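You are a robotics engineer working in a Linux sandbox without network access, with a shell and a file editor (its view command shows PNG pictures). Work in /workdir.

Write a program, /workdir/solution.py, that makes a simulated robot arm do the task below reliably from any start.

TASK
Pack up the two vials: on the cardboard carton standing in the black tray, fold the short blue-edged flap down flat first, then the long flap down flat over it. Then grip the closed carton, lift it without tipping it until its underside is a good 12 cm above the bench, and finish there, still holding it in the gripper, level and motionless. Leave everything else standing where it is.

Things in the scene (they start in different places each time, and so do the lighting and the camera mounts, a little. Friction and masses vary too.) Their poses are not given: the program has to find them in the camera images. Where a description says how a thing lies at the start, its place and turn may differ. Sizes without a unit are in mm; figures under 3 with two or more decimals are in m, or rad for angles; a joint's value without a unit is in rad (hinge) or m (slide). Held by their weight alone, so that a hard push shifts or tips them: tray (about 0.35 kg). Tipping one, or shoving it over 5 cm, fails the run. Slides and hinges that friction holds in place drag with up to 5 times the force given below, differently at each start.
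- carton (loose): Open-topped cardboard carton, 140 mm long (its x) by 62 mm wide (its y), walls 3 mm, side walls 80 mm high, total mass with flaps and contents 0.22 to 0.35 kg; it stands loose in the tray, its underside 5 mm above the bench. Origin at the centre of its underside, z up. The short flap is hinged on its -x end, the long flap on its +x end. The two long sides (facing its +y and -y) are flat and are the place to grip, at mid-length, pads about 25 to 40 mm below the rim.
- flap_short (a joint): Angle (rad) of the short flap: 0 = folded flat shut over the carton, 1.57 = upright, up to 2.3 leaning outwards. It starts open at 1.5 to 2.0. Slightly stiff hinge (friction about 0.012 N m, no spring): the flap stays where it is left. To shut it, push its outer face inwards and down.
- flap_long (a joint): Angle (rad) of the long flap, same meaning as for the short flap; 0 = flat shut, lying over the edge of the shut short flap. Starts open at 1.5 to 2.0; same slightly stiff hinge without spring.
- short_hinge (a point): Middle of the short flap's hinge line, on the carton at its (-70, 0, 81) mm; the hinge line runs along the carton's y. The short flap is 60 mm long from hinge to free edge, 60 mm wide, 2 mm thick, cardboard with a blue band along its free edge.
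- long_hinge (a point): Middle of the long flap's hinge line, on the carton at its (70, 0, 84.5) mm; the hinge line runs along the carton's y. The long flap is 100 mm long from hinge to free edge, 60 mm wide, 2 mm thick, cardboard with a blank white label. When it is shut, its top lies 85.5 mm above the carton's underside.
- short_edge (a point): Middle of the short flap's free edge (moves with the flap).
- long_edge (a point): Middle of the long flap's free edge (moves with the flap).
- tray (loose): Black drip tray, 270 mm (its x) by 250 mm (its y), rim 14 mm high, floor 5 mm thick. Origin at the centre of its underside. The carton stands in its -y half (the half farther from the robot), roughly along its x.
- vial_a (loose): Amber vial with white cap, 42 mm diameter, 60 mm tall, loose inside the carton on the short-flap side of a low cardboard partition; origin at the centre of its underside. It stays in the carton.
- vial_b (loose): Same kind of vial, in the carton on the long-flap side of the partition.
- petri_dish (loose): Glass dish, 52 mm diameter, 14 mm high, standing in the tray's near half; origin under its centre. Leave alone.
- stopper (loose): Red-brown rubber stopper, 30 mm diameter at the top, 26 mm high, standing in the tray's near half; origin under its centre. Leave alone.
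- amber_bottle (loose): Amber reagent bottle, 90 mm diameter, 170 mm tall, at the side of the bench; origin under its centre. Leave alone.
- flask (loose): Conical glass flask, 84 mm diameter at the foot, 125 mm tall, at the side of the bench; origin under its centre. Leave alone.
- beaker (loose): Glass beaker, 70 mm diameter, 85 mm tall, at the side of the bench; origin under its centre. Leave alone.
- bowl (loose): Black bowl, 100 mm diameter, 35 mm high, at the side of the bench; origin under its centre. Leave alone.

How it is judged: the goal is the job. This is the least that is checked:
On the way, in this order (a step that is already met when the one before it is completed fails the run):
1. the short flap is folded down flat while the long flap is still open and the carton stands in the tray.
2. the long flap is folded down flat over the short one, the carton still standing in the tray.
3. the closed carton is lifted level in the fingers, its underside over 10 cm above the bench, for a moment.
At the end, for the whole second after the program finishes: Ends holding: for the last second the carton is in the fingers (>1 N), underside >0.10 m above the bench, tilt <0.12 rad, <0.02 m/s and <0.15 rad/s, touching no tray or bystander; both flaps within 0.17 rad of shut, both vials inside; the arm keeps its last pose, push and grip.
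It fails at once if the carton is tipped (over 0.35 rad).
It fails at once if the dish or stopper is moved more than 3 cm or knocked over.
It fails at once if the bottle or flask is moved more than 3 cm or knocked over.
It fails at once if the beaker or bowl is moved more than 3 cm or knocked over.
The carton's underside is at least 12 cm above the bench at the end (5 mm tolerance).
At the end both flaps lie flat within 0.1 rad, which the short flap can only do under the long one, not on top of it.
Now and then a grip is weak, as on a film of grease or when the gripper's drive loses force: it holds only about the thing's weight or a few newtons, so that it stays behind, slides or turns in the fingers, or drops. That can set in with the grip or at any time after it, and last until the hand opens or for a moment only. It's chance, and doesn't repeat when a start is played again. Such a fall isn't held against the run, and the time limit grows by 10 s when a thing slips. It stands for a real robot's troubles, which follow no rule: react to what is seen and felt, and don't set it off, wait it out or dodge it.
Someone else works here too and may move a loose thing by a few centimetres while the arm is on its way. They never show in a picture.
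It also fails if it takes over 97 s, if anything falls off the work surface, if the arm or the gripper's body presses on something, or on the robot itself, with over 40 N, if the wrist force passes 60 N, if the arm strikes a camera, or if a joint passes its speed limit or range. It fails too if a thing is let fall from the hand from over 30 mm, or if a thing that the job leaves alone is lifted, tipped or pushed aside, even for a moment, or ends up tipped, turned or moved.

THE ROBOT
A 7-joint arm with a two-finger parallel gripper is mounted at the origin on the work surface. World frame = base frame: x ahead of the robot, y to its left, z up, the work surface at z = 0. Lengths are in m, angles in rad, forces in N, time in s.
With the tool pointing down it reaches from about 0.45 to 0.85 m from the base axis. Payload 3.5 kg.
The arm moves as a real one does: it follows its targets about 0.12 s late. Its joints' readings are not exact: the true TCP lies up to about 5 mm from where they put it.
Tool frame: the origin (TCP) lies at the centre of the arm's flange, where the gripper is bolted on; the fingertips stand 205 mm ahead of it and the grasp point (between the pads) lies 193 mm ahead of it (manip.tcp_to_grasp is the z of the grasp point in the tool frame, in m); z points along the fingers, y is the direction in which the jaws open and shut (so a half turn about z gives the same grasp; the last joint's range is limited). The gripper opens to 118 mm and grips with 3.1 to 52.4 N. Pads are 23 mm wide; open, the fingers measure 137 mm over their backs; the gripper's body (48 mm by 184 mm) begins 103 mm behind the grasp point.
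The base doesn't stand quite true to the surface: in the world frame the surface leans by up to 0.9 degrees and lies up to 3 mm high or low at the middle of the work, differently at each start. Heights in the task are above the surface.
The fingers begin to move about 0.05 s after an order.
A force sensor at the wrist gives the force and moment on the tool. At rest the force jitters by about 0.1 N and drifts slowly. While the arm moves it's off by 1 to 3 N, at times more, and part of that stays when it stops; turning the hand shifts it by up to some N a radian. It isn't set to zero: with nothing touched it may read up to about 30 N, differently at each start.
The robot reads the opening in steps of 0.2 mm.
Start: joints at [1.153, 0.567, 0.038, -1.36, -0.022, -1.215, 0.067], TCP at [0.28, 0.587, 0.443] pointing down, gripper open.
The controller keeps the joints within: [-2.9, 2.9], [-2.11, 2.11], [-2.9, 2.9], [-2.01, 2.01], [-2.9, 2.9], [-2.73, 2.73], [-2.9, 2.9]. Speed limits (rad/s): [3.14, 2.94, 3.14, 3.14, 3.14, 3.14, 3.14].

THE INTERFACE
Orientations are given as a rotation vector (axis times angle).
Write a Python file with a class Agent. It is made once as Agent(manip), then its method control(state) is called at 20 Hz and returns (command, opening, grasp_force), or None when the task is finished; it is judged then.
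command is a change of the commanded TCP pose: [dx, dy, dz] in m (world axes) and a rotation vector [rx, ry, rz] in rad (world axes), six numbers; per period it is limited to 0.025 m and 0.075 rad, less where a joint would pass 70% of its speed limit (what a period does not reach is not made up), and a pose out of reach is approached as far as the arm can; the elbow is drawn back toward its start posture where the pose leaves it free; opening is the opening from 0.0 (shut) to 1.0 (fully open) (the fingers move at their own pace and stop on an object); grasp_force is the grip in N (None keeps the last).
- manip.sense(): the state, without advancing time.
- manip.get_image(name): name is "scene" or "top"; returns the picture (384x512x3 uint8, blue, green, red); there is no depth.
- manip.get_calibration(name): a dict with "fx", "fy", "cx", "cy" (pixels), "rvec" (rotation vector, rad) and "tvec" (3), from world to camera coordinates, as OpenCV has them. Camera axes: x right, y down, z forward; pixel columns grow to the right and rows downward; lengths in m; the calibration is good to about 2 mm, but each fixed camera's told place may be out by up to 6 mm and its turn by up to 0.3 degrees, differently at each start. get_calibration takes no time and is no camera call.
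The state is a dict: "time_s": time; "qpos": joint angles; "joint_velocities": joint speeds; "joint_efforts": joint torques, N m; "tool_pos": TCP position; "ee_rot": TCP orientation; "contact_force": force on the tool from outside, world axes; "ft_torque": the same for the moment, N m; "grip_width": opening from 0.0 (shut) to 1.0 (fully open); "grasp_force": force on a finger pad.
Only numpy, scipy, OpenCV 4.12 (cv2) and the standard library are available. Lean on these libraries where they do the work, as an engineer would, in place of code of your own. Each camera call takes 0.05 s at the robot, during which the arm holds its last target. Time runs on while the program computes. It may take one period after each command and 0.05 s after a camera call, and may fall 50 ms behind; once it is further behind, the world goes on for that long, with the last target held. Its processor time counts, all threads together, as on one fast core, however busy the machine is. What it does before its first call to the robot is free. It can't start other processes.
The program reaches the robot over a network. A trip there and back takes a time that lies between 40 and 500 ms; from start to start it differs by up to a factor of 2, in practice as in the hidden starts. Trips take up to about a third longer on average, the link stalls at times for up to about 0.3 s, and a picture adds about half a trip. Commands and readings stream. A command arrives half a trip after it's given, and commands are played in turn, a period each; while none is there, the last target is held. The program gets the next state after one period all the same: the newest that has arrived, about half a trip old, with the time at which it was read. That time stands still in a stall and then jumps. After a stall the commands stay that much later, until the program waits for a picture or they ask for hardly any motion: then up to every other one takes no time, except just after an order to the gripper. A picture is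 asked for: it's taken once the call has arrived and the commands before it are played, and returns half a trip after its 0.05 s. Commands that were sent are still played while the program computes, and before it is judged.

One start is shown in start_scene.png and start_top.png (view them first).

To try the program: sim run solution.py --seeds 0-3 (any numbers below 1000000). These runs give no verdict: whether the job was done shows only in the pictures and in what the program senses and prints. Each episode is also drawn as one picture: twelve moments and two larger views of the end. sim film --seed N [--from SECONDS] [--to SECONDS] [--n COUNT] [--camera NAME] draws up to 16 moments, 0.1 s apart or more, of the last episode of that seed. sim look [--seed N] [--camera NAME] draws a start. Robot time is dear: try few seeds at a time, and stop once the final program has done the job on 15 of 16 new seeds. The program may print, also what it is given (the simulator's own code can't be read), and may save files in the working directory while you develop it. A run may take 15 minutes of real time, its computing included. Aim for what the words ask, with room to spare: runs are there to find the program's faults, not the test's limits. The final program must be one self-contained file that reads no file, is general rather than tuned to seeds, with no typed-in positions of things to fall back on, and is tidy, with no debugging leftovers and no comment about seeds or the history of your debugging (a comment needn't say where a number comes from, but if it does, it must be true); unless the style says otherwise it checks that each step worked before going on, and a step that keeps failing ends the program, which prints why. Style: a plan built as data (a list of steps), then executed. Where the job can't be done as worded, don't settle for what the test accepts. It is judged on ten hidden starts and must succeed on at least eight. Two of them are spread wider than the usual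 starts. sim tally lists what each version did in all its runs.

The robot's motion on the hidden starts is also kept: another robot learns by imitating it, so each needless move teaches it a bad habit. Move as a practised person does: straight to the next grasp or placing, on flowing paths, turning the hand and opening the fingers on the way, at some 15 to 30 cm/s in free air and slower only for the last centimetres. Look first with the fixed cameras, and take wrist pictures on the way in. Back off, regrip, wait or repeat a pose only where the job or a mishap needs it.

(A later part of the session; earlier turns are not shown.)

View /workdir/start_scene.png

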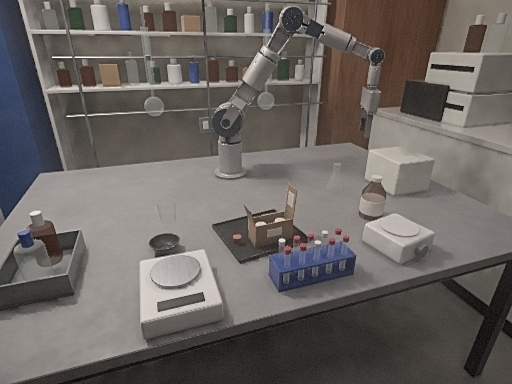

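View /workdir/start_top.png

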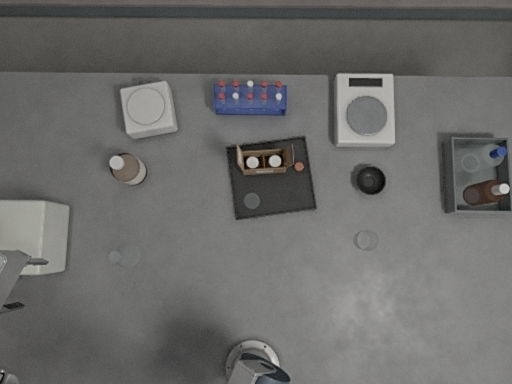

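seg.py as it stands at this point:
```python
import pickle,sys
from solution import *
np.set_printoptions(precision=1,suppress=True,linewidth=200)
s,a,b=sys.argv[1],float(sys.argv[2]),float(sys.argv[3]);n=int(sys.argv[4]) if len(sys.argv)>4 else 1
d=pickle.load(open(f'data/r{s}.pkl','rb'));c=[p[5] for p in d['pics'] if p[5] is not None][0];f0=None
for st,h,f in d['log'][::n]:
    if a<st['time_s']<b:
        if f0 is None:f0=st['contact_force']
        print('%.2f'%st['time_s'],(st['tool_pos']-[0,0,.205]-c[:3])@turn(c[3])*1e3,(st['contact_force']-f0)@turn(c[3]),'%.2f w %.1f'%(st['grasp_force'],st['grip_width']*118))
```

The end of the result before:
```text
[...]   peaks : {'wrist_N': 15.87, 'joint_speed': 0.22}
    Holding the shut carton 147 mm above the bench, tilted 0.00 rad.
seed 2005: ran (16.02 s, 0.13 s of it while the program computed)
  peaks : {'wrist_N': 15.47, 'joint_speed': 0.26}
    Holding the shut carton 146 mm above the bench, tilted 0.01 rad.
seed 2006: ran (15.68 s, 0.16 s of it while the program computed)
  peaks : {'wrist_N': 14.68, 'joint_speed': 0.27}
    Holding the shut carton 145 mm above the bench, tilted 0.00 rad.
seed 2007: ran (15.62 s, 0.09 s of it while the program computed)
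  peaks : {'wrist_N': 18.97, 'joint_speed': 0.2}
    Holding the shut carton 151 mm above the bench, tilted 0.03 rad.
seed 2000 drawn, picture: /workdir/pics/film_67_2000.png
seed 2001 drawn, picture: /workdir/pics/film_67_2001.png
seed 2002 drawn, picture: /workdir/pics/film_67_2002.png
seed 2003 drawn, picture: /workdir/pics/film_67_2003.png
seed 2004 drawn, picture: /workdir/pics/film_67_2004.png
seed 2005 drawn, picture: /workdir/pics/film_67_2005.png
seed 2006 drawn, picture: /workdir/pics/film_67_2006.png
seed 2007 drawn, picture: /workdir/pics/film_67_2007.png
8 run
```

```bash
cd /workdir; sim run solution.py --seeds 2008-2015 | sed 's/(forces smoothed.*limit)//' | grep -v -e printed: -e drawn
python3 - <<'E'
import cv2,glob,numpy as np
for k in (0,1):
    T=[]
    for s in range(2000+8*k,2008+8*k):
        im=cv2.imread(glob.glob(f'pics/film_*_{s}.png')[0])
        a=cv2.resize(im[85:185,70:250],None,fx=2.4,fy=2.4,interpolation=cv2.INTER_CUBIC);a=cv2.resize(a,(430,330))
        a=cv2.resize(im[80:180,70:250],(540,300),interpolation=cv2.INTER_CUBIC)
        b=cv2.resize(im[835:1035,740:1100],(540,300),interpolation=cv2.INTER_CUBIC)
        cv2.putText(a,str(s),(5,20),0,.7,(0,255,255),2);T.append(np.hstack([a,b]))
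    cv2.imwrite(f'pics/final{k}.png',np.vstack([np.hstack(T[i:i+2]) for i in range(0,8,2)]))
E
```

View /workdir/pics/final0.png

View /workdir/pics/final1.png

```text
seed 2008: ran (17.32 s, 0.23 s of it while the program computed)
  peaks : {'wrist_N': 13.53, 'joint_speed': 0.23}
    Holding the shut carton 150 mm above the bench, tilted 0.02 rad.
seed 2009: ran (17.27 s, 0.23 s of it while the program computed)
  peaks : {'wrist_N': 17.39, 'joint_speed': 0.19}
    Holding the shut carton 152 mm above the bench, tilted 0.01 rad.
seed 2010: ran (15.69 s, 0.14 s of it while the program computed)
  peaks : {'wrist_N': 13.95, 'joint_speed': 0.24}
    Holding the shut carton 151 mm above the bench, tilted 0.00 rad.
seed 2011: ran (16.07 s, 0.11 s of it while the program computed)
  peaks : {'wrist_N': 15.55, 'joint_speed': 0.2}
    Holding the shut carton 150 mm above the bench, tilted 0.01 rad.
seed 2012: ran (16.31 s, 0.28 s of it while the program computed)
  peaks : {'wrist_N': 14.95, 'joint_speed': 0.25}
    Holding the shut carton 149 mm above the bench, tilted 0.00 rad.
seed 2013: ran (15.61 s, 0.17 s of it while the program computed)
  peaks : {'wrist_N': 17.9, 'joint_speed': 0.23}
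    Holding the shut carton 149 mm above the bench, tilted 0.02 rad.
seed 2014: ran (14.82 s, 0.13 s of it while the program computed)
  peaks : {'wrist_N': 12.97, 'joint_speed': 0.23}
    Holding the shut carton 151 mm above the bench, tilted 0.02 rad.
seed 2015: ran (16.22 s, 0.17 s of it while the program computed)
  peaks : {'wrist_N': 15.11, 'joint_speed': 0.27}
    Holding the shut carton 149 mm above the bench, tilted 0.01 rad.
8 run
```

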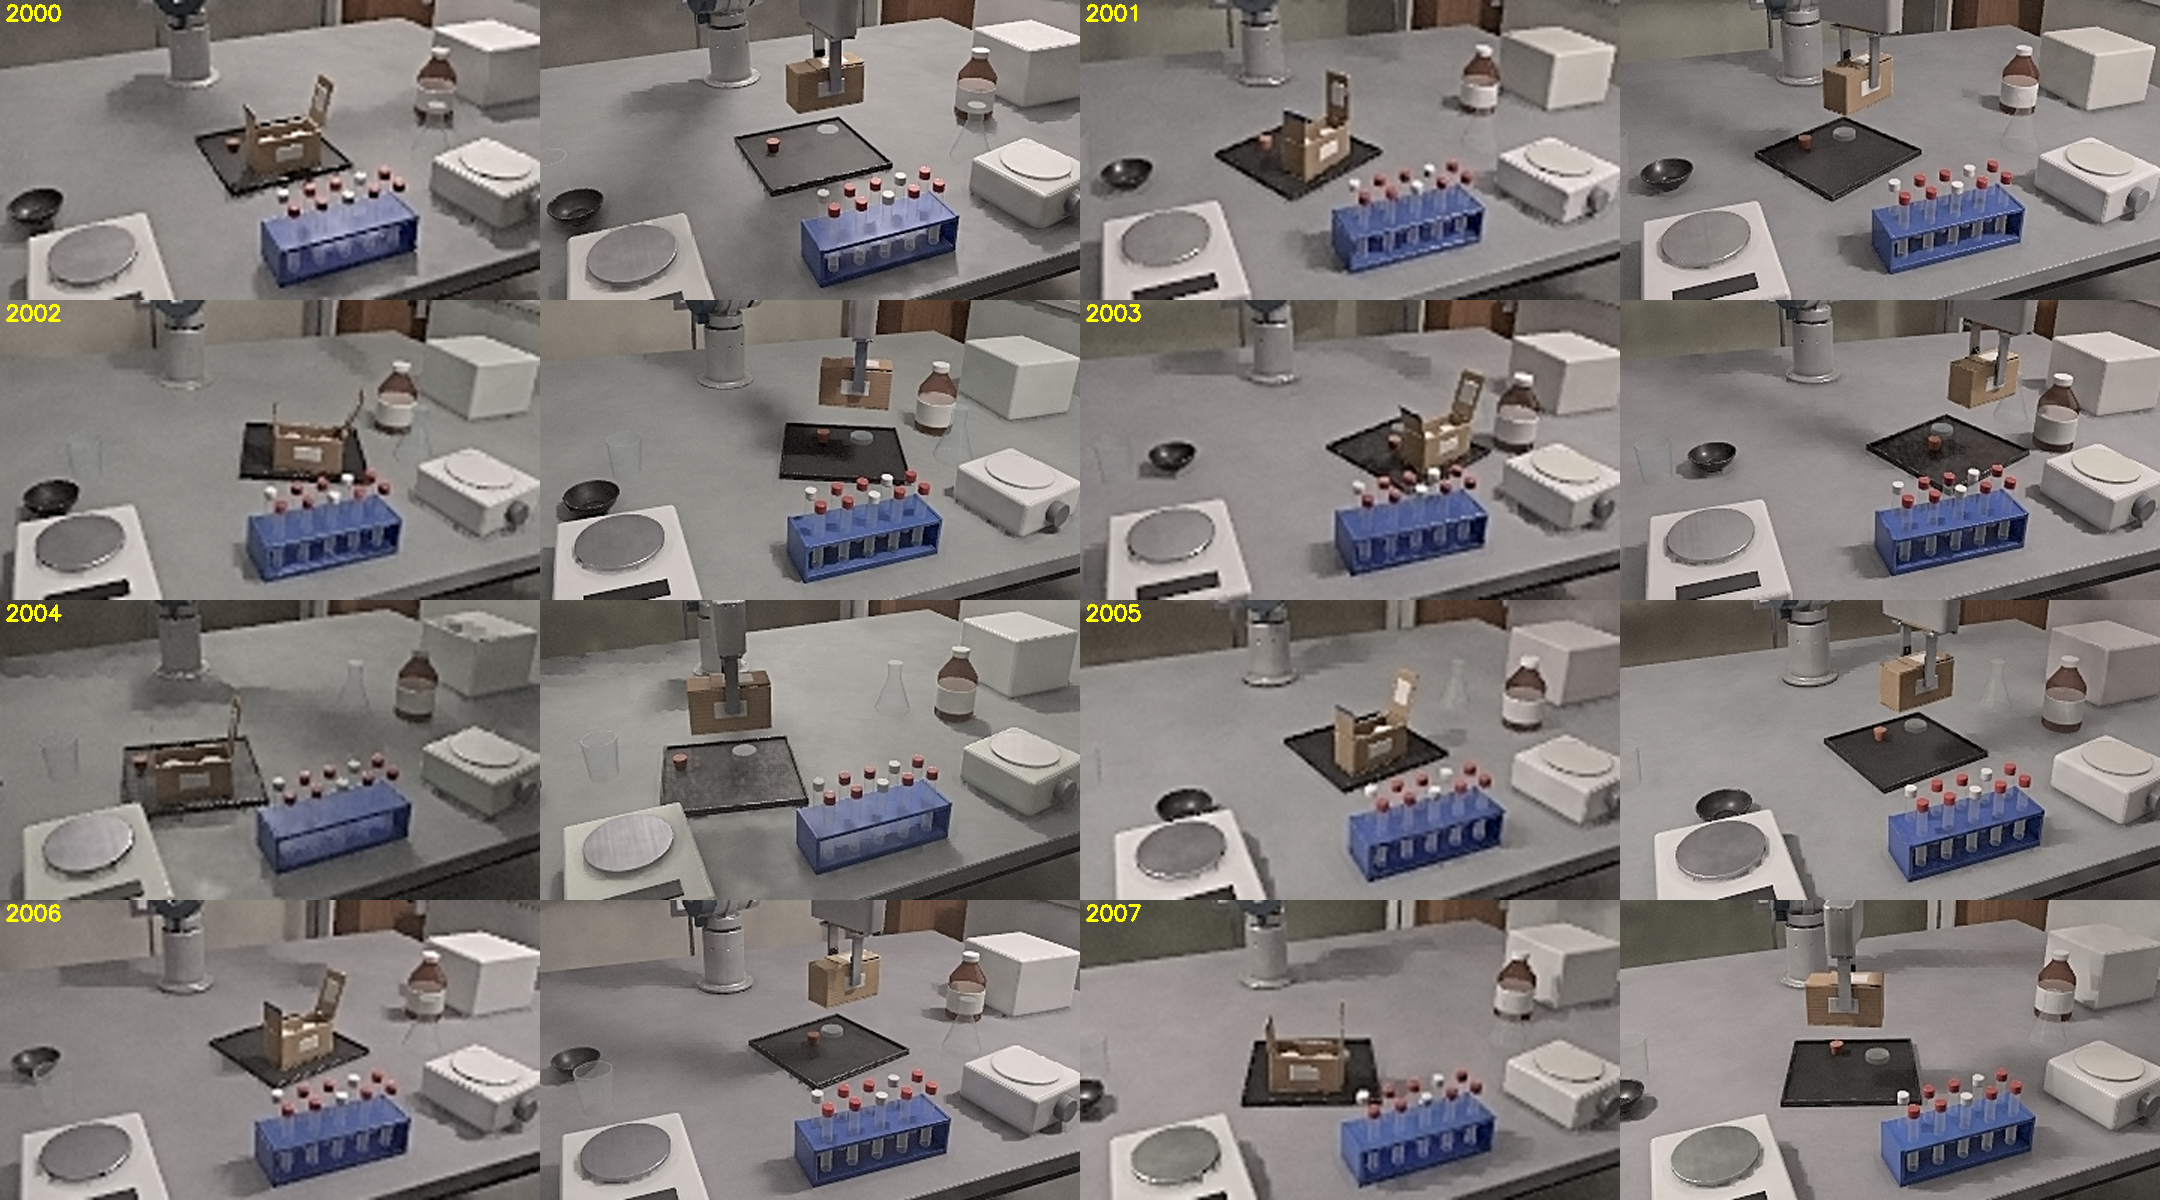

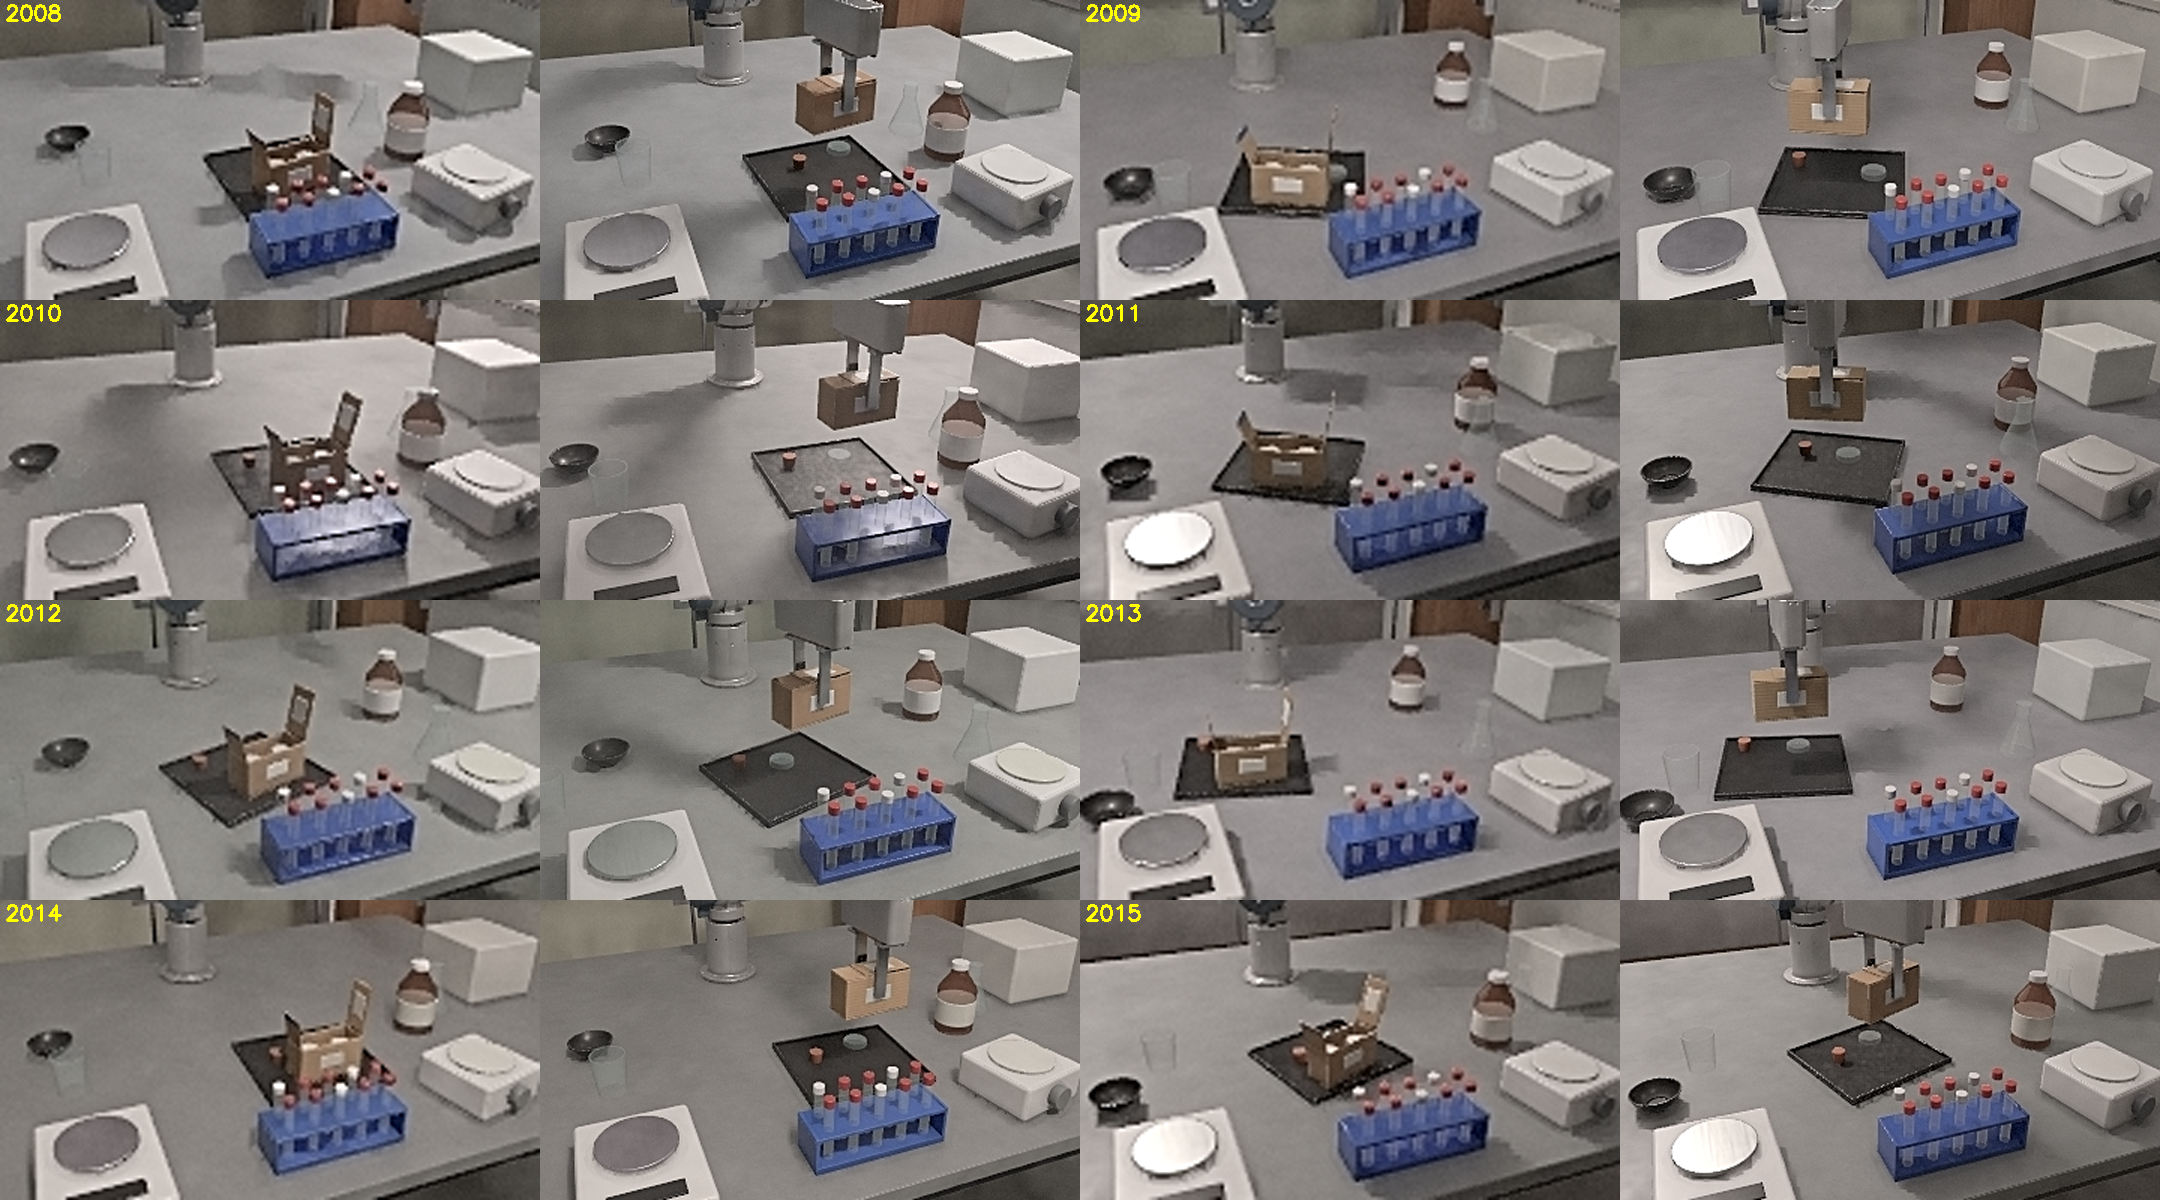

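```bash
cd /workdir; sim tally | tail -15; md5sum solution.py; grep -n -i -E 'seed|debug|pickle|open\(' solution.py; wc -l solution.py; sed -n 1,32p solution.py
```

```text
versions 1-7: 45 runs
version 8, dev.py: 1 runs, on seeds 23; peak wrist force 20 N, highest fall 2 mm, largest shift of a thing to be left alone 4 mm
version 9, dev.py: 1 runs, on seeds 24; peak wrist force 17 N, highest fall 0 mm, largest shift of a thing to be left alone 6 mm
version 10, dev.py: 1 runs, on seeds 21; peak wrist force 18 N, highest fall 1 mm, largest shift of a thing to be left alone 1 mm
version 11, dev.py: 1 runs, on seeds 123; peak wrist force 18 N, highest fall 0 mm, largest shift of a thing to be left alone 3 mm
version 12, dev.py: 1 runs, on seeds 135; peak wrist force 15 N, highest fall 28 mm, largest shift of a thing to be left alone 0 mm
version 13, dev.py: 3 runs, on seeds 165,172,175; peak wrist force 23 N, highest fall 0 mm, largest shift of a thing to be left alone 1 mm
version 14, dev.py: 2 runs, on seeds 172,174; peak wrist force 15 N, highest fall 0 mm, largest shift of a thing to be left alone 0 mm
version 15, dev.py: 1 runs, on seeds 158; peak wrist force 17 N, highest fall 2 mm, largest shift of a thing to be left alone 0 mm
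version 16, dev.py: 1 runs, on seeds 109; peak wrist force 15 N, highest fall 0 mm, largest shift of a thing to be left alone 3 mm
version 17, dev.py: 1 runs, on seeds 130; peak wrist force 17 N, highest fall 0 mm, largest shift of a thing to be left alone 0 mm
version 18, dev.py: 1 runs, on seeds 122; peak wrist force 14 N, highest fall 69 mm, largest shift of a thing to be left alone 4 mm
version 19, solution.py as it stands: 16 runs, on seeds 2000-2015; peak wrist force 19 N, highest fall 0 mm, largest shift of a thing to be left alone 3 mm
38fc53a5ffa3b91ca59bf07f8bf139dd  solution.py
732 solution.py
"""Fold a carton's two flaps shut with the closed fingertips, then grip it and hold it up level.

The carton is found by fitting a drawn model of it to the fixed cameras' pictures; its height is found by
touch. PLAN, at the end of the file, lists the steps and the checks that must pass after each.
Lengths are in m, angles in rad, forces in N.
"""
from collections import Counter, namedtuple
from itertools import product

import cv2
import numpy as np
from scipy.interpolate import PchipInterpolator
from scipy.spatial.transform import Rotation

cv2.setNumThreads(1)

# ---------------------------------------------------------------------------------------------- the carton

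# A carton pose is an array with these entries; the last two are the flaps' angles.
X, Y, Z, YAW, PITCH, SHORT, LONG = range(7)

HALF_X, HALF_Y, RIM, WALL = 0.070, 0.031, 0.080, 0.003
TRAY_FLOOR = 0.005
FLAP_HALF_Y, FLAP_HALF_THICK = 0.030, 0.001

# inward: the sign of x from the hinge towards the middle. push: the fingertip's distance from the hinge with
# the flap upright and with it flat. A stiff hinge can slide the carton instead of turning, so the push is
# brisk, near the free edge, and spirals inwards, which makes the finger's friction hold the carton down.
# run_up: the gap between finger and flap at the start. overlap: how far below the free edge the fingertip arrives.
Flap = namedtuple("Flap", "name hinge_x hinge_z length inward push run_up overlap")
FLAPS = {SHORT: Flap("short", -0.070, 0.081, 0.060, 1.0, (0.049, 0.042), 0.032, 0.008),
         LONG: Flap("long", 0.070, 0.0845, 0.100, -1.0, (0.086, 0.079), 0.022, 0.010)}
```

```bash
cd /workdir; sim tally | head -12; cat > mv.py <<'E'
import pickle,sys,glob
from solution import *
np.set_printoptions(precision=1,suppress=True,linewidth=220)
def red(im):
    b,g,r=cv2.split(im.astype(np.float32));return r-g
def shift(a,b,u,h):
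    x,y=np.rint(u).astype(int);A=a[y-h:y+h+1,x-h:x+h+1];B=b[y-h:y+h+1,x-h:x+h+1];W=np.eye(2,3,dtype=np.float32)
    try:cc,W=cv2.findTransformECC(A,B,W,cv2.MOTION_TRANSLATION,(3,50,1e-4),None,3)
    except: return np.array([np.nan]*2)
    return W[:,2]
for s in sys.argv[1:]:
    d=pickle.load(open(f'data/r{s}.pkl','rb'));P=d['pics'];t=View(P[0][1],P[0][2]);sc=View(P[1][1],P[1][2],P[2][6]);c=P[2][5]
    m=(red(P[0][1])>35).astype(np.uint8);n,l,st,ce=cv2.connectedComponentsWithStats(cv2.morphologyEx(m*(t.usable<.5),cv2.MORPH_OPEN,np.ones((4,4))))
    w=t.on_plane(ce[1:],.031);k=np.argmin(np.linalg.norm(w[:,:2]-c[:2]+[.1,0],axis=1));u=sc.project(w[k]-[0,0,.008])
    ref=sc.project(np.array([.86,.03,.03]));g=lambda im:cv2.cvtColor(im,cv2.COLOR_BGR2GRAY).astype(np.float32)
    print(s,'stopper at',(w[k]-c[:3])@turn(c[3])*1e3)
    for p in P[2:]:
        if p[0]=='scene':
            r=shift(g(P[1][1]),g(p[1]),ref,22);print('   t %.1f'%p[3]['time_s'],'mm',(shift(red(P[1][1]),red(p[1]),u,6)-r)*3.9,'cam',r)
E
python3 mv.py 24 23 123 109 130
```

```text
versions 1-7: 45 runs
version 8, dev.py: 1 runs, on seeds 23; peak wrist force 20 N, highest fall 2 mm, largest shift of a thing to be left alone 4 mm
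version 9, dev.py: 1 runs, on seeds 24; peak wrist force 17 N, highest fall 0 mm, largest shift of a thing to be left alone 6 mm
version 10, dev.py: 1 runs, on seeds 21; peak wrist force 18 N, highest fall 1 mm, largest shift of a thing to be left alone 1 mm
version 11, dev.py: 1 runs, on seeds 123; peak wrist force 18 N, highest fall 0 mm, largest shift of a thing to be left alone 3 mm
version 12, dev.py: 1 runs, on seeds 135; peak wrist force 15 N, highest fall 28 mm, largest shift of a thing to be left alone 0 mm
version 13, dev.py: 3 runs, on seeds 165,172,175; peak wrist force 23 N, highest fall 0 mm, largest shift of a thing to be left alone 1 mm
version 14, dev.py: 2 runs, on seeds 172,174; peak wrist force 15 N, highest fall 0 mm, largest shift of a thing to be left alone 0 mm
version 15, dev.py: 1 runs, on seeds 158; peak wrist force 17 N, highest fall 2 mm, largest shift of a thing to be left alone 0 mm
version 16, dev.py: 1 runs, on seeds 109; peak wrist force 15 N, highest fall 0 mm, largest shift of a thing to be left alone 3 mm
version 17, dev.py: 1 runs, on seeds 130; peak wrist force 17 N, highest fall 0 mm, largest shift of a thing to be left alone 0 mm
version 18, dev.py: 1 runs, on seeds 122; peak wrist force 14 N, highest fall 69 mm, largest shift of a thing to be left alone 4 mm
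24 stopper at [-1.3 78.7 26. ]
   t 4.6 mm [1.7 2.5] cam [-0. -0.]
   t 9.3 mm [8.9 7. ] cam [-0.1 -0. ]
   t 12.0 mm [nan nan] cam [-0.1 -0. ]
   t 13.9 mm [nan nan] cam [-0. -0.]
   t 15.5 mm [nan nan] cam [-0.1 -0. ]
   t 17.8 mm [nan nan] cam [-0.1 -0. ]
23 stopper at [-89.9 119.   26. ]
   t 3.7 mm [0. 0.] cam [-0.  0.]
   t 8.0 mm [ 0.3 -6.5] cam [-0. -0.]
   t 10.6 mm [-48.4  15.3] cam [0. 0.]
   t 13.4 mm [nan nan] cam [0. 0.]
   t 15.0 mm [-0.1 -2.3] cam [0. 0.]
   t 17.1 mm [-2.  -5.5] cam [0. 0.]
123 stopper at [-87.1 128.3  26. ]
   t 4.8 mm [-0.1 -0.3] cam [ 0. -0.]
   t 9.2 mm [ 3.1 -4.7] cam [ 0. -0.]
   t 12.0 mm [-20.    4.8] cam [ 0. -0.]
   t 14.2 mm [nan nan] cam [ 0. -0.]
   t 15.7 mm [ 9.7 -1.2] cam [ 0. -0.]
   t 17.8 mm [-1.5 -1.6] cam [ 0. -0.]
109 stopper at [-28.4 110.4  26. ]
   t 3.6 mm [ 0.2 -0.3] cam [-0.  0.]
   t 8.0 mm [1.8 4.2] cam [-0.  0.]
   t 10.9 mm [1.6 5.3] cam [-0. -0.]
   t 13.1 mm [-0.3  1.1] cam [-0. -0.]
   t 14.7 mm [1.  4.9] cam [-0.  0.]
   t 17.0 mm [ 6.8 -3. ] cam [-0.  0.]
130 stopper at [-81.5 130.1  26. ]
   t 4.9 mm [ 0.2 -0.1] cam [-0. -0.]
   t 9.2 mm [-1.4  0.2] cam [0. 0.]
   t 12.0 mm [-1.1 -0. ] cam [-0. -0.]
   t 14.2 mm [-1.2 -0.1] cam [-0. -0.]
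   t 15.1 mm [-1.3 -0. ] cam [-0.  0.]
   t 17.6 mm [-1.5  0. ] cam [0. 0.]
```

```bash
cd /workdir; cat > mv.py <<'E'
import pickle,sys,glob
from solution import *
np.set_printoptions(precision=1,suppress=True,linewidth=220)
def shift(a,b,u,h):
    x,y=np.rint(u).astype(int);A=a[y-h:y+h+1,x-h:x+h+1];B=b[y-h:y+h+1,x-h:x+h+1];W=np.eye(2,3,dtype=np.float32)
    try:cc,W=cv2.findTransformECC(A,B,W,cv2.MOTION_TRANSLATION,(3,50,1e-4),None,3)
    except: return np.array([np.nan]*2)
    return W[:,2]
g=lambda im:cv2.cvtColor(im,cv2.COLOR_BGR2GRAY).astype(np.float32)
hp=lambda im:(lambda l:l-cv2.GaussianBlur(l,(0,0),2.5))(np.log(g(im)+10))
for s in sys.argv[1:]:
    d=pickle.load(open(f'data/r{s}.pkl','rb'));P=d['pics'];t=View(P[0][1],P[0][2]);sc=View(P[1][1],P[1][2],P[2][6]);c=P[2][5]
    G=cv2.GaussianBlur(g(P[0][1]),(0,0),1);u=t.project(to_world(c,(0,.07,0))).astype(int)
    m=np.zeros(G.shape,np.uint8);w=np.s_[u[1]-62:u[1]+62,u[0]-68:u[0]+68];m[w]=G[w]<.68*np.median(G[160:280,100:400])
    o=max(cv2.findContours(m,0,1)[0],key=cv2.contourArea);C=t.on_plane(cv2.boxPoints(cv2.minAreaRect(o)),.012)
    q=(C-c[:3])@turn(c[3]);k=np.argmin(q[:,0]-q[:,1]);ref=sc.project(np.array([.86,.03,.03]))
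    print(s,' '.join('%.1f:%s'%(p[3]['time_s'],(shift(hp(P[1][1]),hp(p[1]),sc.project(C[k]),8)-shift(g(P[1][1]),g(p[1]),ref,22))*[4,8]) for p in P[2:] if p[0]=='scene'))
E
python3 mv.py 24 23 123 109 130 21 172 174 175 165 9 2 7 10 12 13 19 20 1 3 4 5 6; python3 seg.py 24 7.2 8.2;echo; python3 seg.py 24 11 17 2
```

```text
24 4.6:[0.2 0.4] 9.3:[ 0.2 -1.4] 12.0:[0.6 0.7] 13.9:[0.2 1.2] 15.5:[ 0.3 -1.7] 17.8:[ 0.3 -1.3]
23 3.7:[-0.2 -0.3] 8.0:[ 0.4 -0.7] 10.6:[-0.6  0.8] 13.4:[-0.6  0.3] 15.0:[-0.6  1. ] 17.1:[-0.5  0.2]
123 4.8:[ 0.1 -0.1] 9.2:[nan nan] 12.0:[ 16.2 -22.8] 14.2:[nan nan] 15.7:[nan nan] 17.8:[-0.4  0.1]
109 3.6:[-0.1 -0.4] 8.0:[ 0.  -0.3] 10.9:[0.5 1.2] 13.1:[0.2 0.9] 14.7:[-0.   0.9] 17.0:[0.4 0.9]
130 4.9:[-0.2 -0.2] 9.2:[0.2 0.2] 12.0:[ 0.1 -0.3] 14.2:[0.2 0.2] 15.1:[0.2 0. ] 17.6:[-0.  -0.2]
21 4.4:[-0.3  0.6] 8.6:[-0.   0.2] 11.5:[-0.8 -0.2] 14.1:[-0.8 -0. ] 15.6:[-0.5  0.1] 17.6:[-1.1 -1.1]
172 3.3:[-0.2  0.4] 7.9:[0.1 0.3] 10.7:[-0.2  0.5] 13.4:[-0.2  0.2]
174 3.8:[-0.2  0. ] 9.3:[-0.4 -0.5] 12.5:[ 0.  -4.2] 15.5:[ 0.4 -2. ]
175 4.2:[-0.  0.] 8.0:[-2.5 -2.3] 10.8:[nan nan] 13.8:[nan nan]
165 4.3:[0.3 0.6] 8.7:[0.9 1. ] 11.5:[0.6 0.5] 14.3:[0.4 0.3]
9 4.5:[0.1 0.7] 9.0:[0.4 0.5] 11.6:[-2.4 -4.2] 14.4:[-2.1 -5.1]
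2 4.4:[ 0.2 -1.7] 9.2:[ 0.6 -2.8] 12.1:[ 0.3 -1.1] 15.1:[-0.7  1.6]
7 4.0:[0.  0.2] 7.9:[-0.2  0.4] 10.6:[ 0.3 -0.6] 13.9:[ 1.3 -1.9]
10 4.7:[0.1 0.1] 9.5:[-1.1 -0.1] 12.3:[-1.7 -3. ] 15.3:[-1.7 -3.5]
12 4.0:[0.3 0.4] 8.3:[0.3 0.7] 11.1:[0.2 1.8] 14.1:[0.2 2. ]
13 4.0:[ 0.2 -2.1] 8.6:[-0.1  0.2] 11.3:[0.1 0.8] 14.1:[-0.1 -0.6]
19 3.9:[ 0.5 -1. ] 8.4:[  2.1 -11.3] 11.2:[  2.7 -11.5] 14.1:[ 0.2 -1.5]
20 4.4:[-0.5  0.3] 8.4:[ 0.1 -0.1] 11.2:[ 0.  -1.5] 14.0:[-0.1 -1.2]
1 3.9:[-1.2 -1.3] 9.1:[-0.2 -0.4] 12.2:[-1.6 -5. ] 15.1:[-3.5 -5.3]
3 4.4:[0.1 1.3] 9.5:[ 0.6 -3.8] 12.4:[ 0.3 -3. ] 15.4:[ 0.6 -6.9]
4 3.7:[0.3 0.5] 8.7:[0.1 0.2] 11.7:[ 0.1 -0.2] 14.6:[-0.4 -0.5]
5 4.3:[ 0.  -0.4] 9.4:[ 0.1 -0. ] 12.5:[0.1 0.4] 15.5:[0.  0.4]
6 4.2:[-0.1  0.4] 9.0:[0.  0.5] 12.3:[0.4 0.3] 15.2:[0.2 1. ]
7.24 [-41.5  -0.1  83.2] [0. 0. 0.] 0.22 w 0.6
7.29 [-41.5  -0.1  83. ] [-0.1 -0.1 -0.1] 0.22 w 0.6
7.34 [-41.5  -0.1  82.8] [ 0.  -0.  -0.1] 0.22 w 0.6
7.39 [-41.5  -0.1  82.6] [-0.2 -0.1  0.3] 0.22 w 0.6
7.44 [-41.5  -0.1  82.3] [0.1 0.1 0.3] 0.22 w 0.6
7.49 [-41.5  -0.1  81.9] [-0.3  0.2 -0.2] 0.23 w 0.6
7.55 [-41.5  -0.1  81.6] [0.2 0.5 4.3] 2.27 w 0.6
7.60 [-41.4  -0.1  81.6] [0.2 1.2 5.9] 3.11 w 0.6
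7.65 [-41.4  -0.1  81.5] [0.3 1.7 8. ] 4.14 w 0.6
7.69 [-41.4  -0.2  81.4] [0.5 2.  9.4] 4.92 w 0.6
7.74 [-41.4  -0.2  81.4] [ 0.5  2.9 11. ] 5.85 w 0.6
7.78 [-41.4  -0.2  81.3] [ 0.8  2.8 12.8] 6.65 w 0.6
7.85 [-41.4  -0.2  81.2] [ 0.6  3.6 14.9] 7.72 w 0.6
7.90 [-41.4  -0.3  81.2] [ 0.6  4.3 15.8] 8.13 w 0.6
7.94 [-41.4  -0.3  81.2] [ 0.7  5.2 16.9] 8.47 w 0.6
8.00 [-41.4  -0.2  81.7] [ 1.1 -1.3  3.3] 1.78 w 0.6
8.05 [-41.6   0.8  83.6] [-0.4 -0.8  0.8] 0.00 w 0.6
8.09 [-41.8   2.   87.3] [-0.4 -0.8 -1.9] 0.00 w 0.6
8.14 [-41.6   2.2  95.3] [ 0.2  1.9 -0.6] 0.00 w 0.6

11.03 [ 3.3 -0.2 86.9] [0. 0. 0.] 0.25 w 0.6
11.13 [ 3.3 -0.2 86.5] [-0.  -0.4  0.4] 0.25 w 0.6
11.22 [ 3.3 -0.2 86.2] [-0.2 -0.4  0.8] 0.27 w 0.6
11.32 [ 3.3 -0.2 85.7] [-0.4 -0.4  4. ] 2.30 w 0.6
11.43 [ 3.3 -0.2 85.6] [-0.5  0.7  7.7] 3.99 w 0.6
11.53 [ 3.4 -0.3 85.5] [-0.6  1.6 10. ] 4.91 w 0.6
11.62 [ 3.4 -0.3 85.4] [-0.7  2.1 11.1] 5.71 w 0.6
12.05 [-1.3  1.2 97. ] [-0.9  0.2 -0.1] 0.00 w 64.0
12.15 [-1.4  0.6 98.5] [ 0.3 -0.3 -0.5] 0.00 w 87.2
12.25 [-1.3  0.3 99.1] [ 0.4 -0.2 -0.4] 0.00 w 105.1
12.35 [-0.7  0.2 99.5] [ 0.6  0.2 -0.1] 0.00 w 108.2
12.46 [-0.1  0.2 99.8] [ 0.1 -0.1 -0.3] 0.00 w 108.6
12.56 [-0.1  0.1 99.8] [ 0.1 -0.2 -0.9] 0.00 w 108.6
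12.66 [ 0.5 -1.9 96.5] [-0.   0.9  2.1] 0.00 w 108.6
12.75 [ 0.5 -2.  83.1] [-0.6 -0.5  0.7] 0.00 w 108.6
12.85 [ 0.2 -1.  64.1] [ 1.1 -0.5 -0.6] 0.00 w 108.6
12.95 [ 0.1 -0.4 48.1] [ 0.   0.8 -2. ] 0.00 w 108.6
13.05 [ 0.  -0.1 39.3] [ 0.7 -0.4 -0.9] 0.00 w 108.2
13.16 [-0.  -0.3 37.7] [ 0.2 -0.3 -0.1] 0.00 w 90.7
13.25 [ 0.  -0.4 37.7] [-0.2 -0.5 -0.3] 0.16 w 70.1
13.36 [ 0.  -0.4 37.7] [ 0.4 -0.4  2.3] 29.96 w 61.9
13.46 [ 0.  -0.4 37.7] [ 0.5 -0.6  2.4] 29.96 w 61.9
13.55 [ 0.  -0.4 37.7] [ 0.4 -0.3  2.3] 29.96 w 61.9
13.98 [-0.5  1.  67.6] [-0.4  0.4 -0.1] 0.37 w 63.8
14.07 [-0.5  0.9 68.2] [ 0.6  0.5 -0.8] 0.39 w 63.8
14.18 [-0.4  0.6 68.5] [ 0.2  0.2 -0.6] 0.39 w 63.8
14.28 [-0.4  0.5 68.5] [0.3 1.8 0.3] 0.82 w 63.4
14.38 [-0.4  0.4 67.2] [-0.2  2.8 14.2] 8.02 w 61.9
14.48 [-0.2 -0.2 64.4] [-0.1  3.9 13.7] 8.01 w 62.1
14.57 [ 0.1 -1.  61.5] [-0.7  3.7 13.3] 8.01 w 62.1
14.68 [ 0.4 -2.  58. ] [-0.2  4.7 12.9] 8.00 w 62.1
14.78 [ 0.6 -2.7 54.7] [ 0.1  4.  13.4] 8.00 w 62.1
14.88 [ 0.7 -2.7 50.9] [ 0.2  3.3 13.5] 8.00 w 62.1
14.98 [ 0.7 -2.7 47.1] [ 0.3  3.7 12.8] 8.00 w 62.1
15.07 [ 0.7 -2.9 44.1] [ 0.3 -0.4 -0.5] 0.00 w 68.4
15.18 [ 0.4 -2.  41.4] [ 0.4 -1.2 -0.1] 0.00 w 90.9
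15.67 [ 0.4 -0.1 38.1] [ 0.4 -0.4 -0. ] 0.00 w 108.6
15.76 [ 0.4 -0.1 38. ] [ 0.2 -0.3 -0.3] 0.00 w 108.6
15.86 [ 0.4 -0.  37.9] [-0.1 -0.4 -0.1] 0.00 w 107.6
15.96 [ 0.4 -0.  37.9] [-0.1 -0.4 -0.3] 0.00 w 90.7
16.06 [ 0.4 -0.1 37.9] [ 0.4 -5.6 -1.7] 0.78 w 68.2
16.17 [ 0.4 -0.1 37.9] [0.1 0.9 1.2] 29.98 w 61.9
16.26 [ 0.4 -0.1 37.9] [0.1 1.2 1. ] 29.98 w 61.9
16.36 [ 0.4 -0.1 37.9] [0.  0.7 0.9] 29.98 w 61.9
16.47 [ 0.4 -0.1 37.9] [ 0.4 -0.1  0.2] 29.98 w 61.9
16.56 [-0.1  1.4 40.6] [-0.6 -0.7 -3.6] 29.98 w 61.9
16.66 [-0.8  2.7 53.5] [ 0.   1.8 -4.6] 29.98 w 61.9
16.76 [-0.5  1.1 72.4] [-0.8  0.5 -3.3] 29.98 w 61.9
16.86 [-0.1  0.5 89.9] [-0.1 -1.4 -2.6] 29.98 w 61.9
16.96 [ -0.    0.3 105.7] [-1.8 -0.3 -3.6] 29.98 w 61.9
```

```bash
cd /workdir; mkdir -p fl; for s in $(seq 2000 2015); do p=$(sim film --seed $s --from 0 --to 14 --n 2 --camera top | sed 's/picture: //'); mv $p fl/$s.png; done; python3 - <<'E'
import cv2,numpy as np
T=[]
for s in range(2000,2016):
    im=cv2.imread(f'fl/{s}.png');h,w=im.shape[:2]
    if s==2000:print(im.shape)
    W=h*4//3;a,b=[cv2.cvtColor(im[:,i*W:(i+1)*W],cv2.COLOR_BGR2GRAY).astype(np.float32) for i in(0,1)]
    f=lambda x:(lambda l:l-cv2.GaussianBlur(l,(0,0),3))(np.log(x+10))
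    d=np.dstack([f(a),f(b),f(b)])*250+128
    o=cv2.resize(d[int(.25*h):int(.68*h),int(.2*W):int(.78*W)].clip(0,255).astype(np.uint8),(500,280),interpolation=cv2.INTER_CUBIC);cv2.putText(o,str(s),(5,20),0,.7,(0,0,255),2);T.append(o)
cv2.imwrite('pics/tr.png',np.vstack([np.hstack(T[i:i+4]) for i in range(0,16,4)]))
E
```

View /workdir/pics/tr.png

```text
(450, 1200, 3)
```

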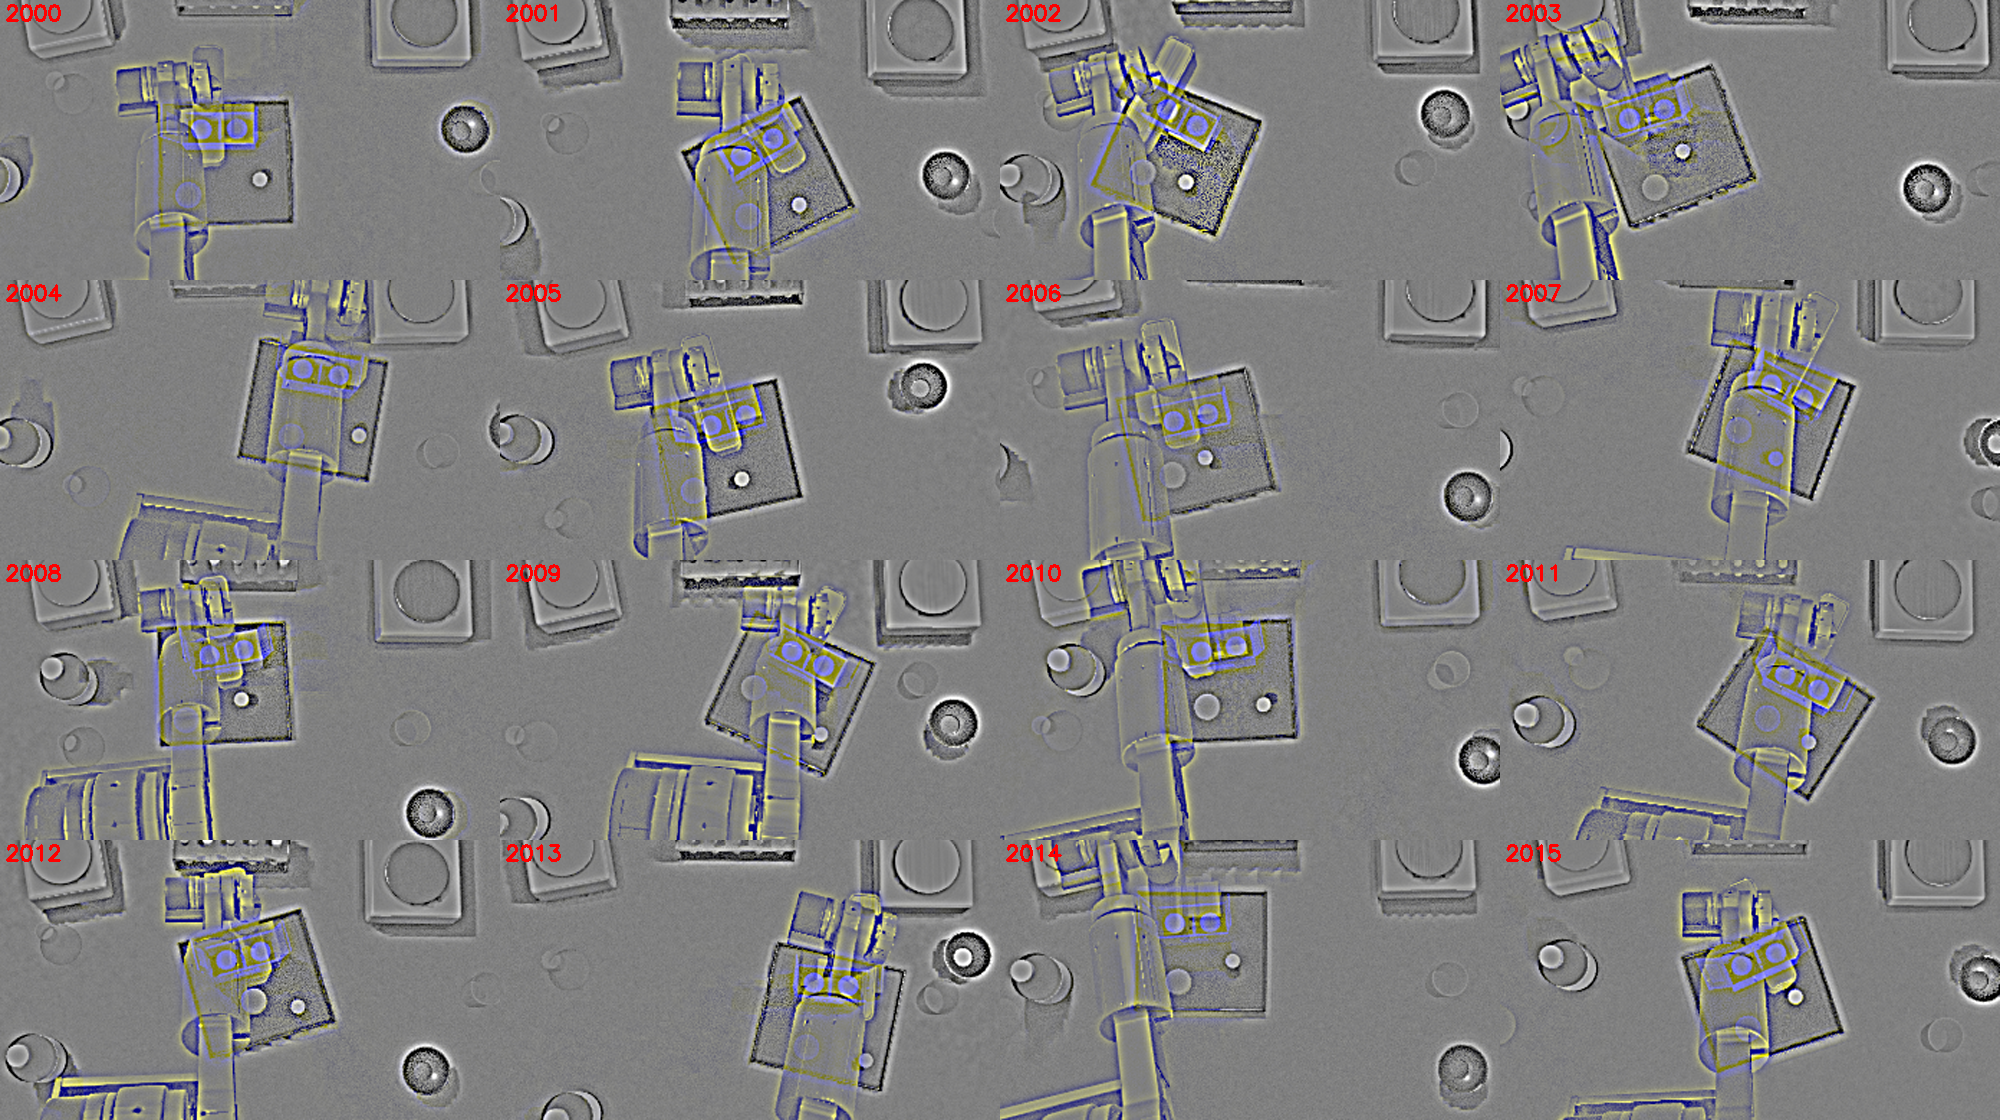

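```bash
cd /workdir; cat > trm.py <<'E'
import cv2,numpy as np,sys
np.set_printoptions(precision=1,suppress=True)
f=lambda x:(lambda l:l-cv2.GaussianBlur(l,(0,0),3))(np.log(x+10))
def halves(p):
    im=cv2.imread(p);return [cv2.cvtColor(im[:,i*600:(i+1)*600],cv2.COLOR_BGR2GRAY).astype(np.float32) for i in(0,1)]
def corners(a):
    G=cv2.GaussianBlur(a,(0,0),1);m=np.zeros(a.shape,np.uint8);w=np.s_[140:300,190:430];m[w]=G[w]<.7*np.median(G[200:330,120:470])
    o=max(cv2.findContours(m,0,1)[0],key=cv2.contourArea);return cv2.boxPoints(cv2.minAreaRect(o))
def sh(a,b,u,h=10):
    x,y=np.rint(u).astype(int);W=np.eye(2,3,dtype=np.float32)
    try:cc,W=cv2.findTransformECC(f(a)[y-h:y+h,x-h:x+h].copy(),f(b)[y-h:y+h,x-h:x+h].copy(),W,0,(3,50,1e-4),None,3)
    except: return None
    return W[:,2]*2.85 if cc>.85 else None
if __name__=='__main__':
  for s in range(2000,2016):
    a,b=halves(f'fl/{s}.png');print(s,[r for r in (sh(a,b,u) for u in corners(a)) if r is not None])
E
python3 trm.py
```

```text
2000 [array([-0., -0.], dtype=float32), array([ 0.8, -0.8], dtype=float32)]
2001 [array([0.2, 1.3], dtype=float32), array([1.1, 0.5], dtype=float32)]
2002 [array([-0.6, -0.1], dtype=float32), array([-1.6, -1.3], dtype=float32)]
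2003 [array([-0.1,  0. ], dtype=float32), array([-2.4, -2.1], dtype=float32), array([ 0.1, -0.3], dtype=float32)]
2004 [array([0. , 2.5], dtype=float32), array([-0.1,  1.6], dtype=float32), array([-0.3,  2.6], dtype=float32), array([-0.2,  2.3], dtype=float32)]
2005 [array([-0.2, -0.1], dtype=float32), array([-0.1, -0.2], dtype=float32)]
2006 [array([0.1, 0.3], dtype=float32), array([-1.5, -0.6], dtype=float32)]
2007 [array([0. , 0.1], dtype=float32), array([ 0.2, -0. ], dtype=float32), array([ 0.2, -0.2], dtype=float32)]
2008 [array([-0., -0.], dtype=float32)]
2009 [array([-0.2,  0.6], dtype=float32), array([-0.1,  1.4], dtype=float32), array([-0.9,  1.3], dtype=float32)]
2010 [array([ 2.1, -0.4], dtype=float32), array([2.1, 0.3], dtype=float32)]
2011 [array([-0.3,  1.7], dtype=float32), array([-0.3,  1.4], dtype=float32), array([-0.4,  2. ], dtype=float32)]
2012 [array([0.7, 0.8], dtype=float32)]
2013 [array([ 1.9, -0.6], dtype=float32), array([-0.2,  0.1], dtype=float32), array([-0.,  0.], dtype=float32), array([ 0.1, -0.1], dtype=float32)]
2014 [array([-0. ,  0.1], dtype=float32), array([-0.1,  0.3], dtype=float32)]
2015 [array([2.4, 0.6], dtype=float32), array([0.4, 1.6], dtype=float32)]
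```

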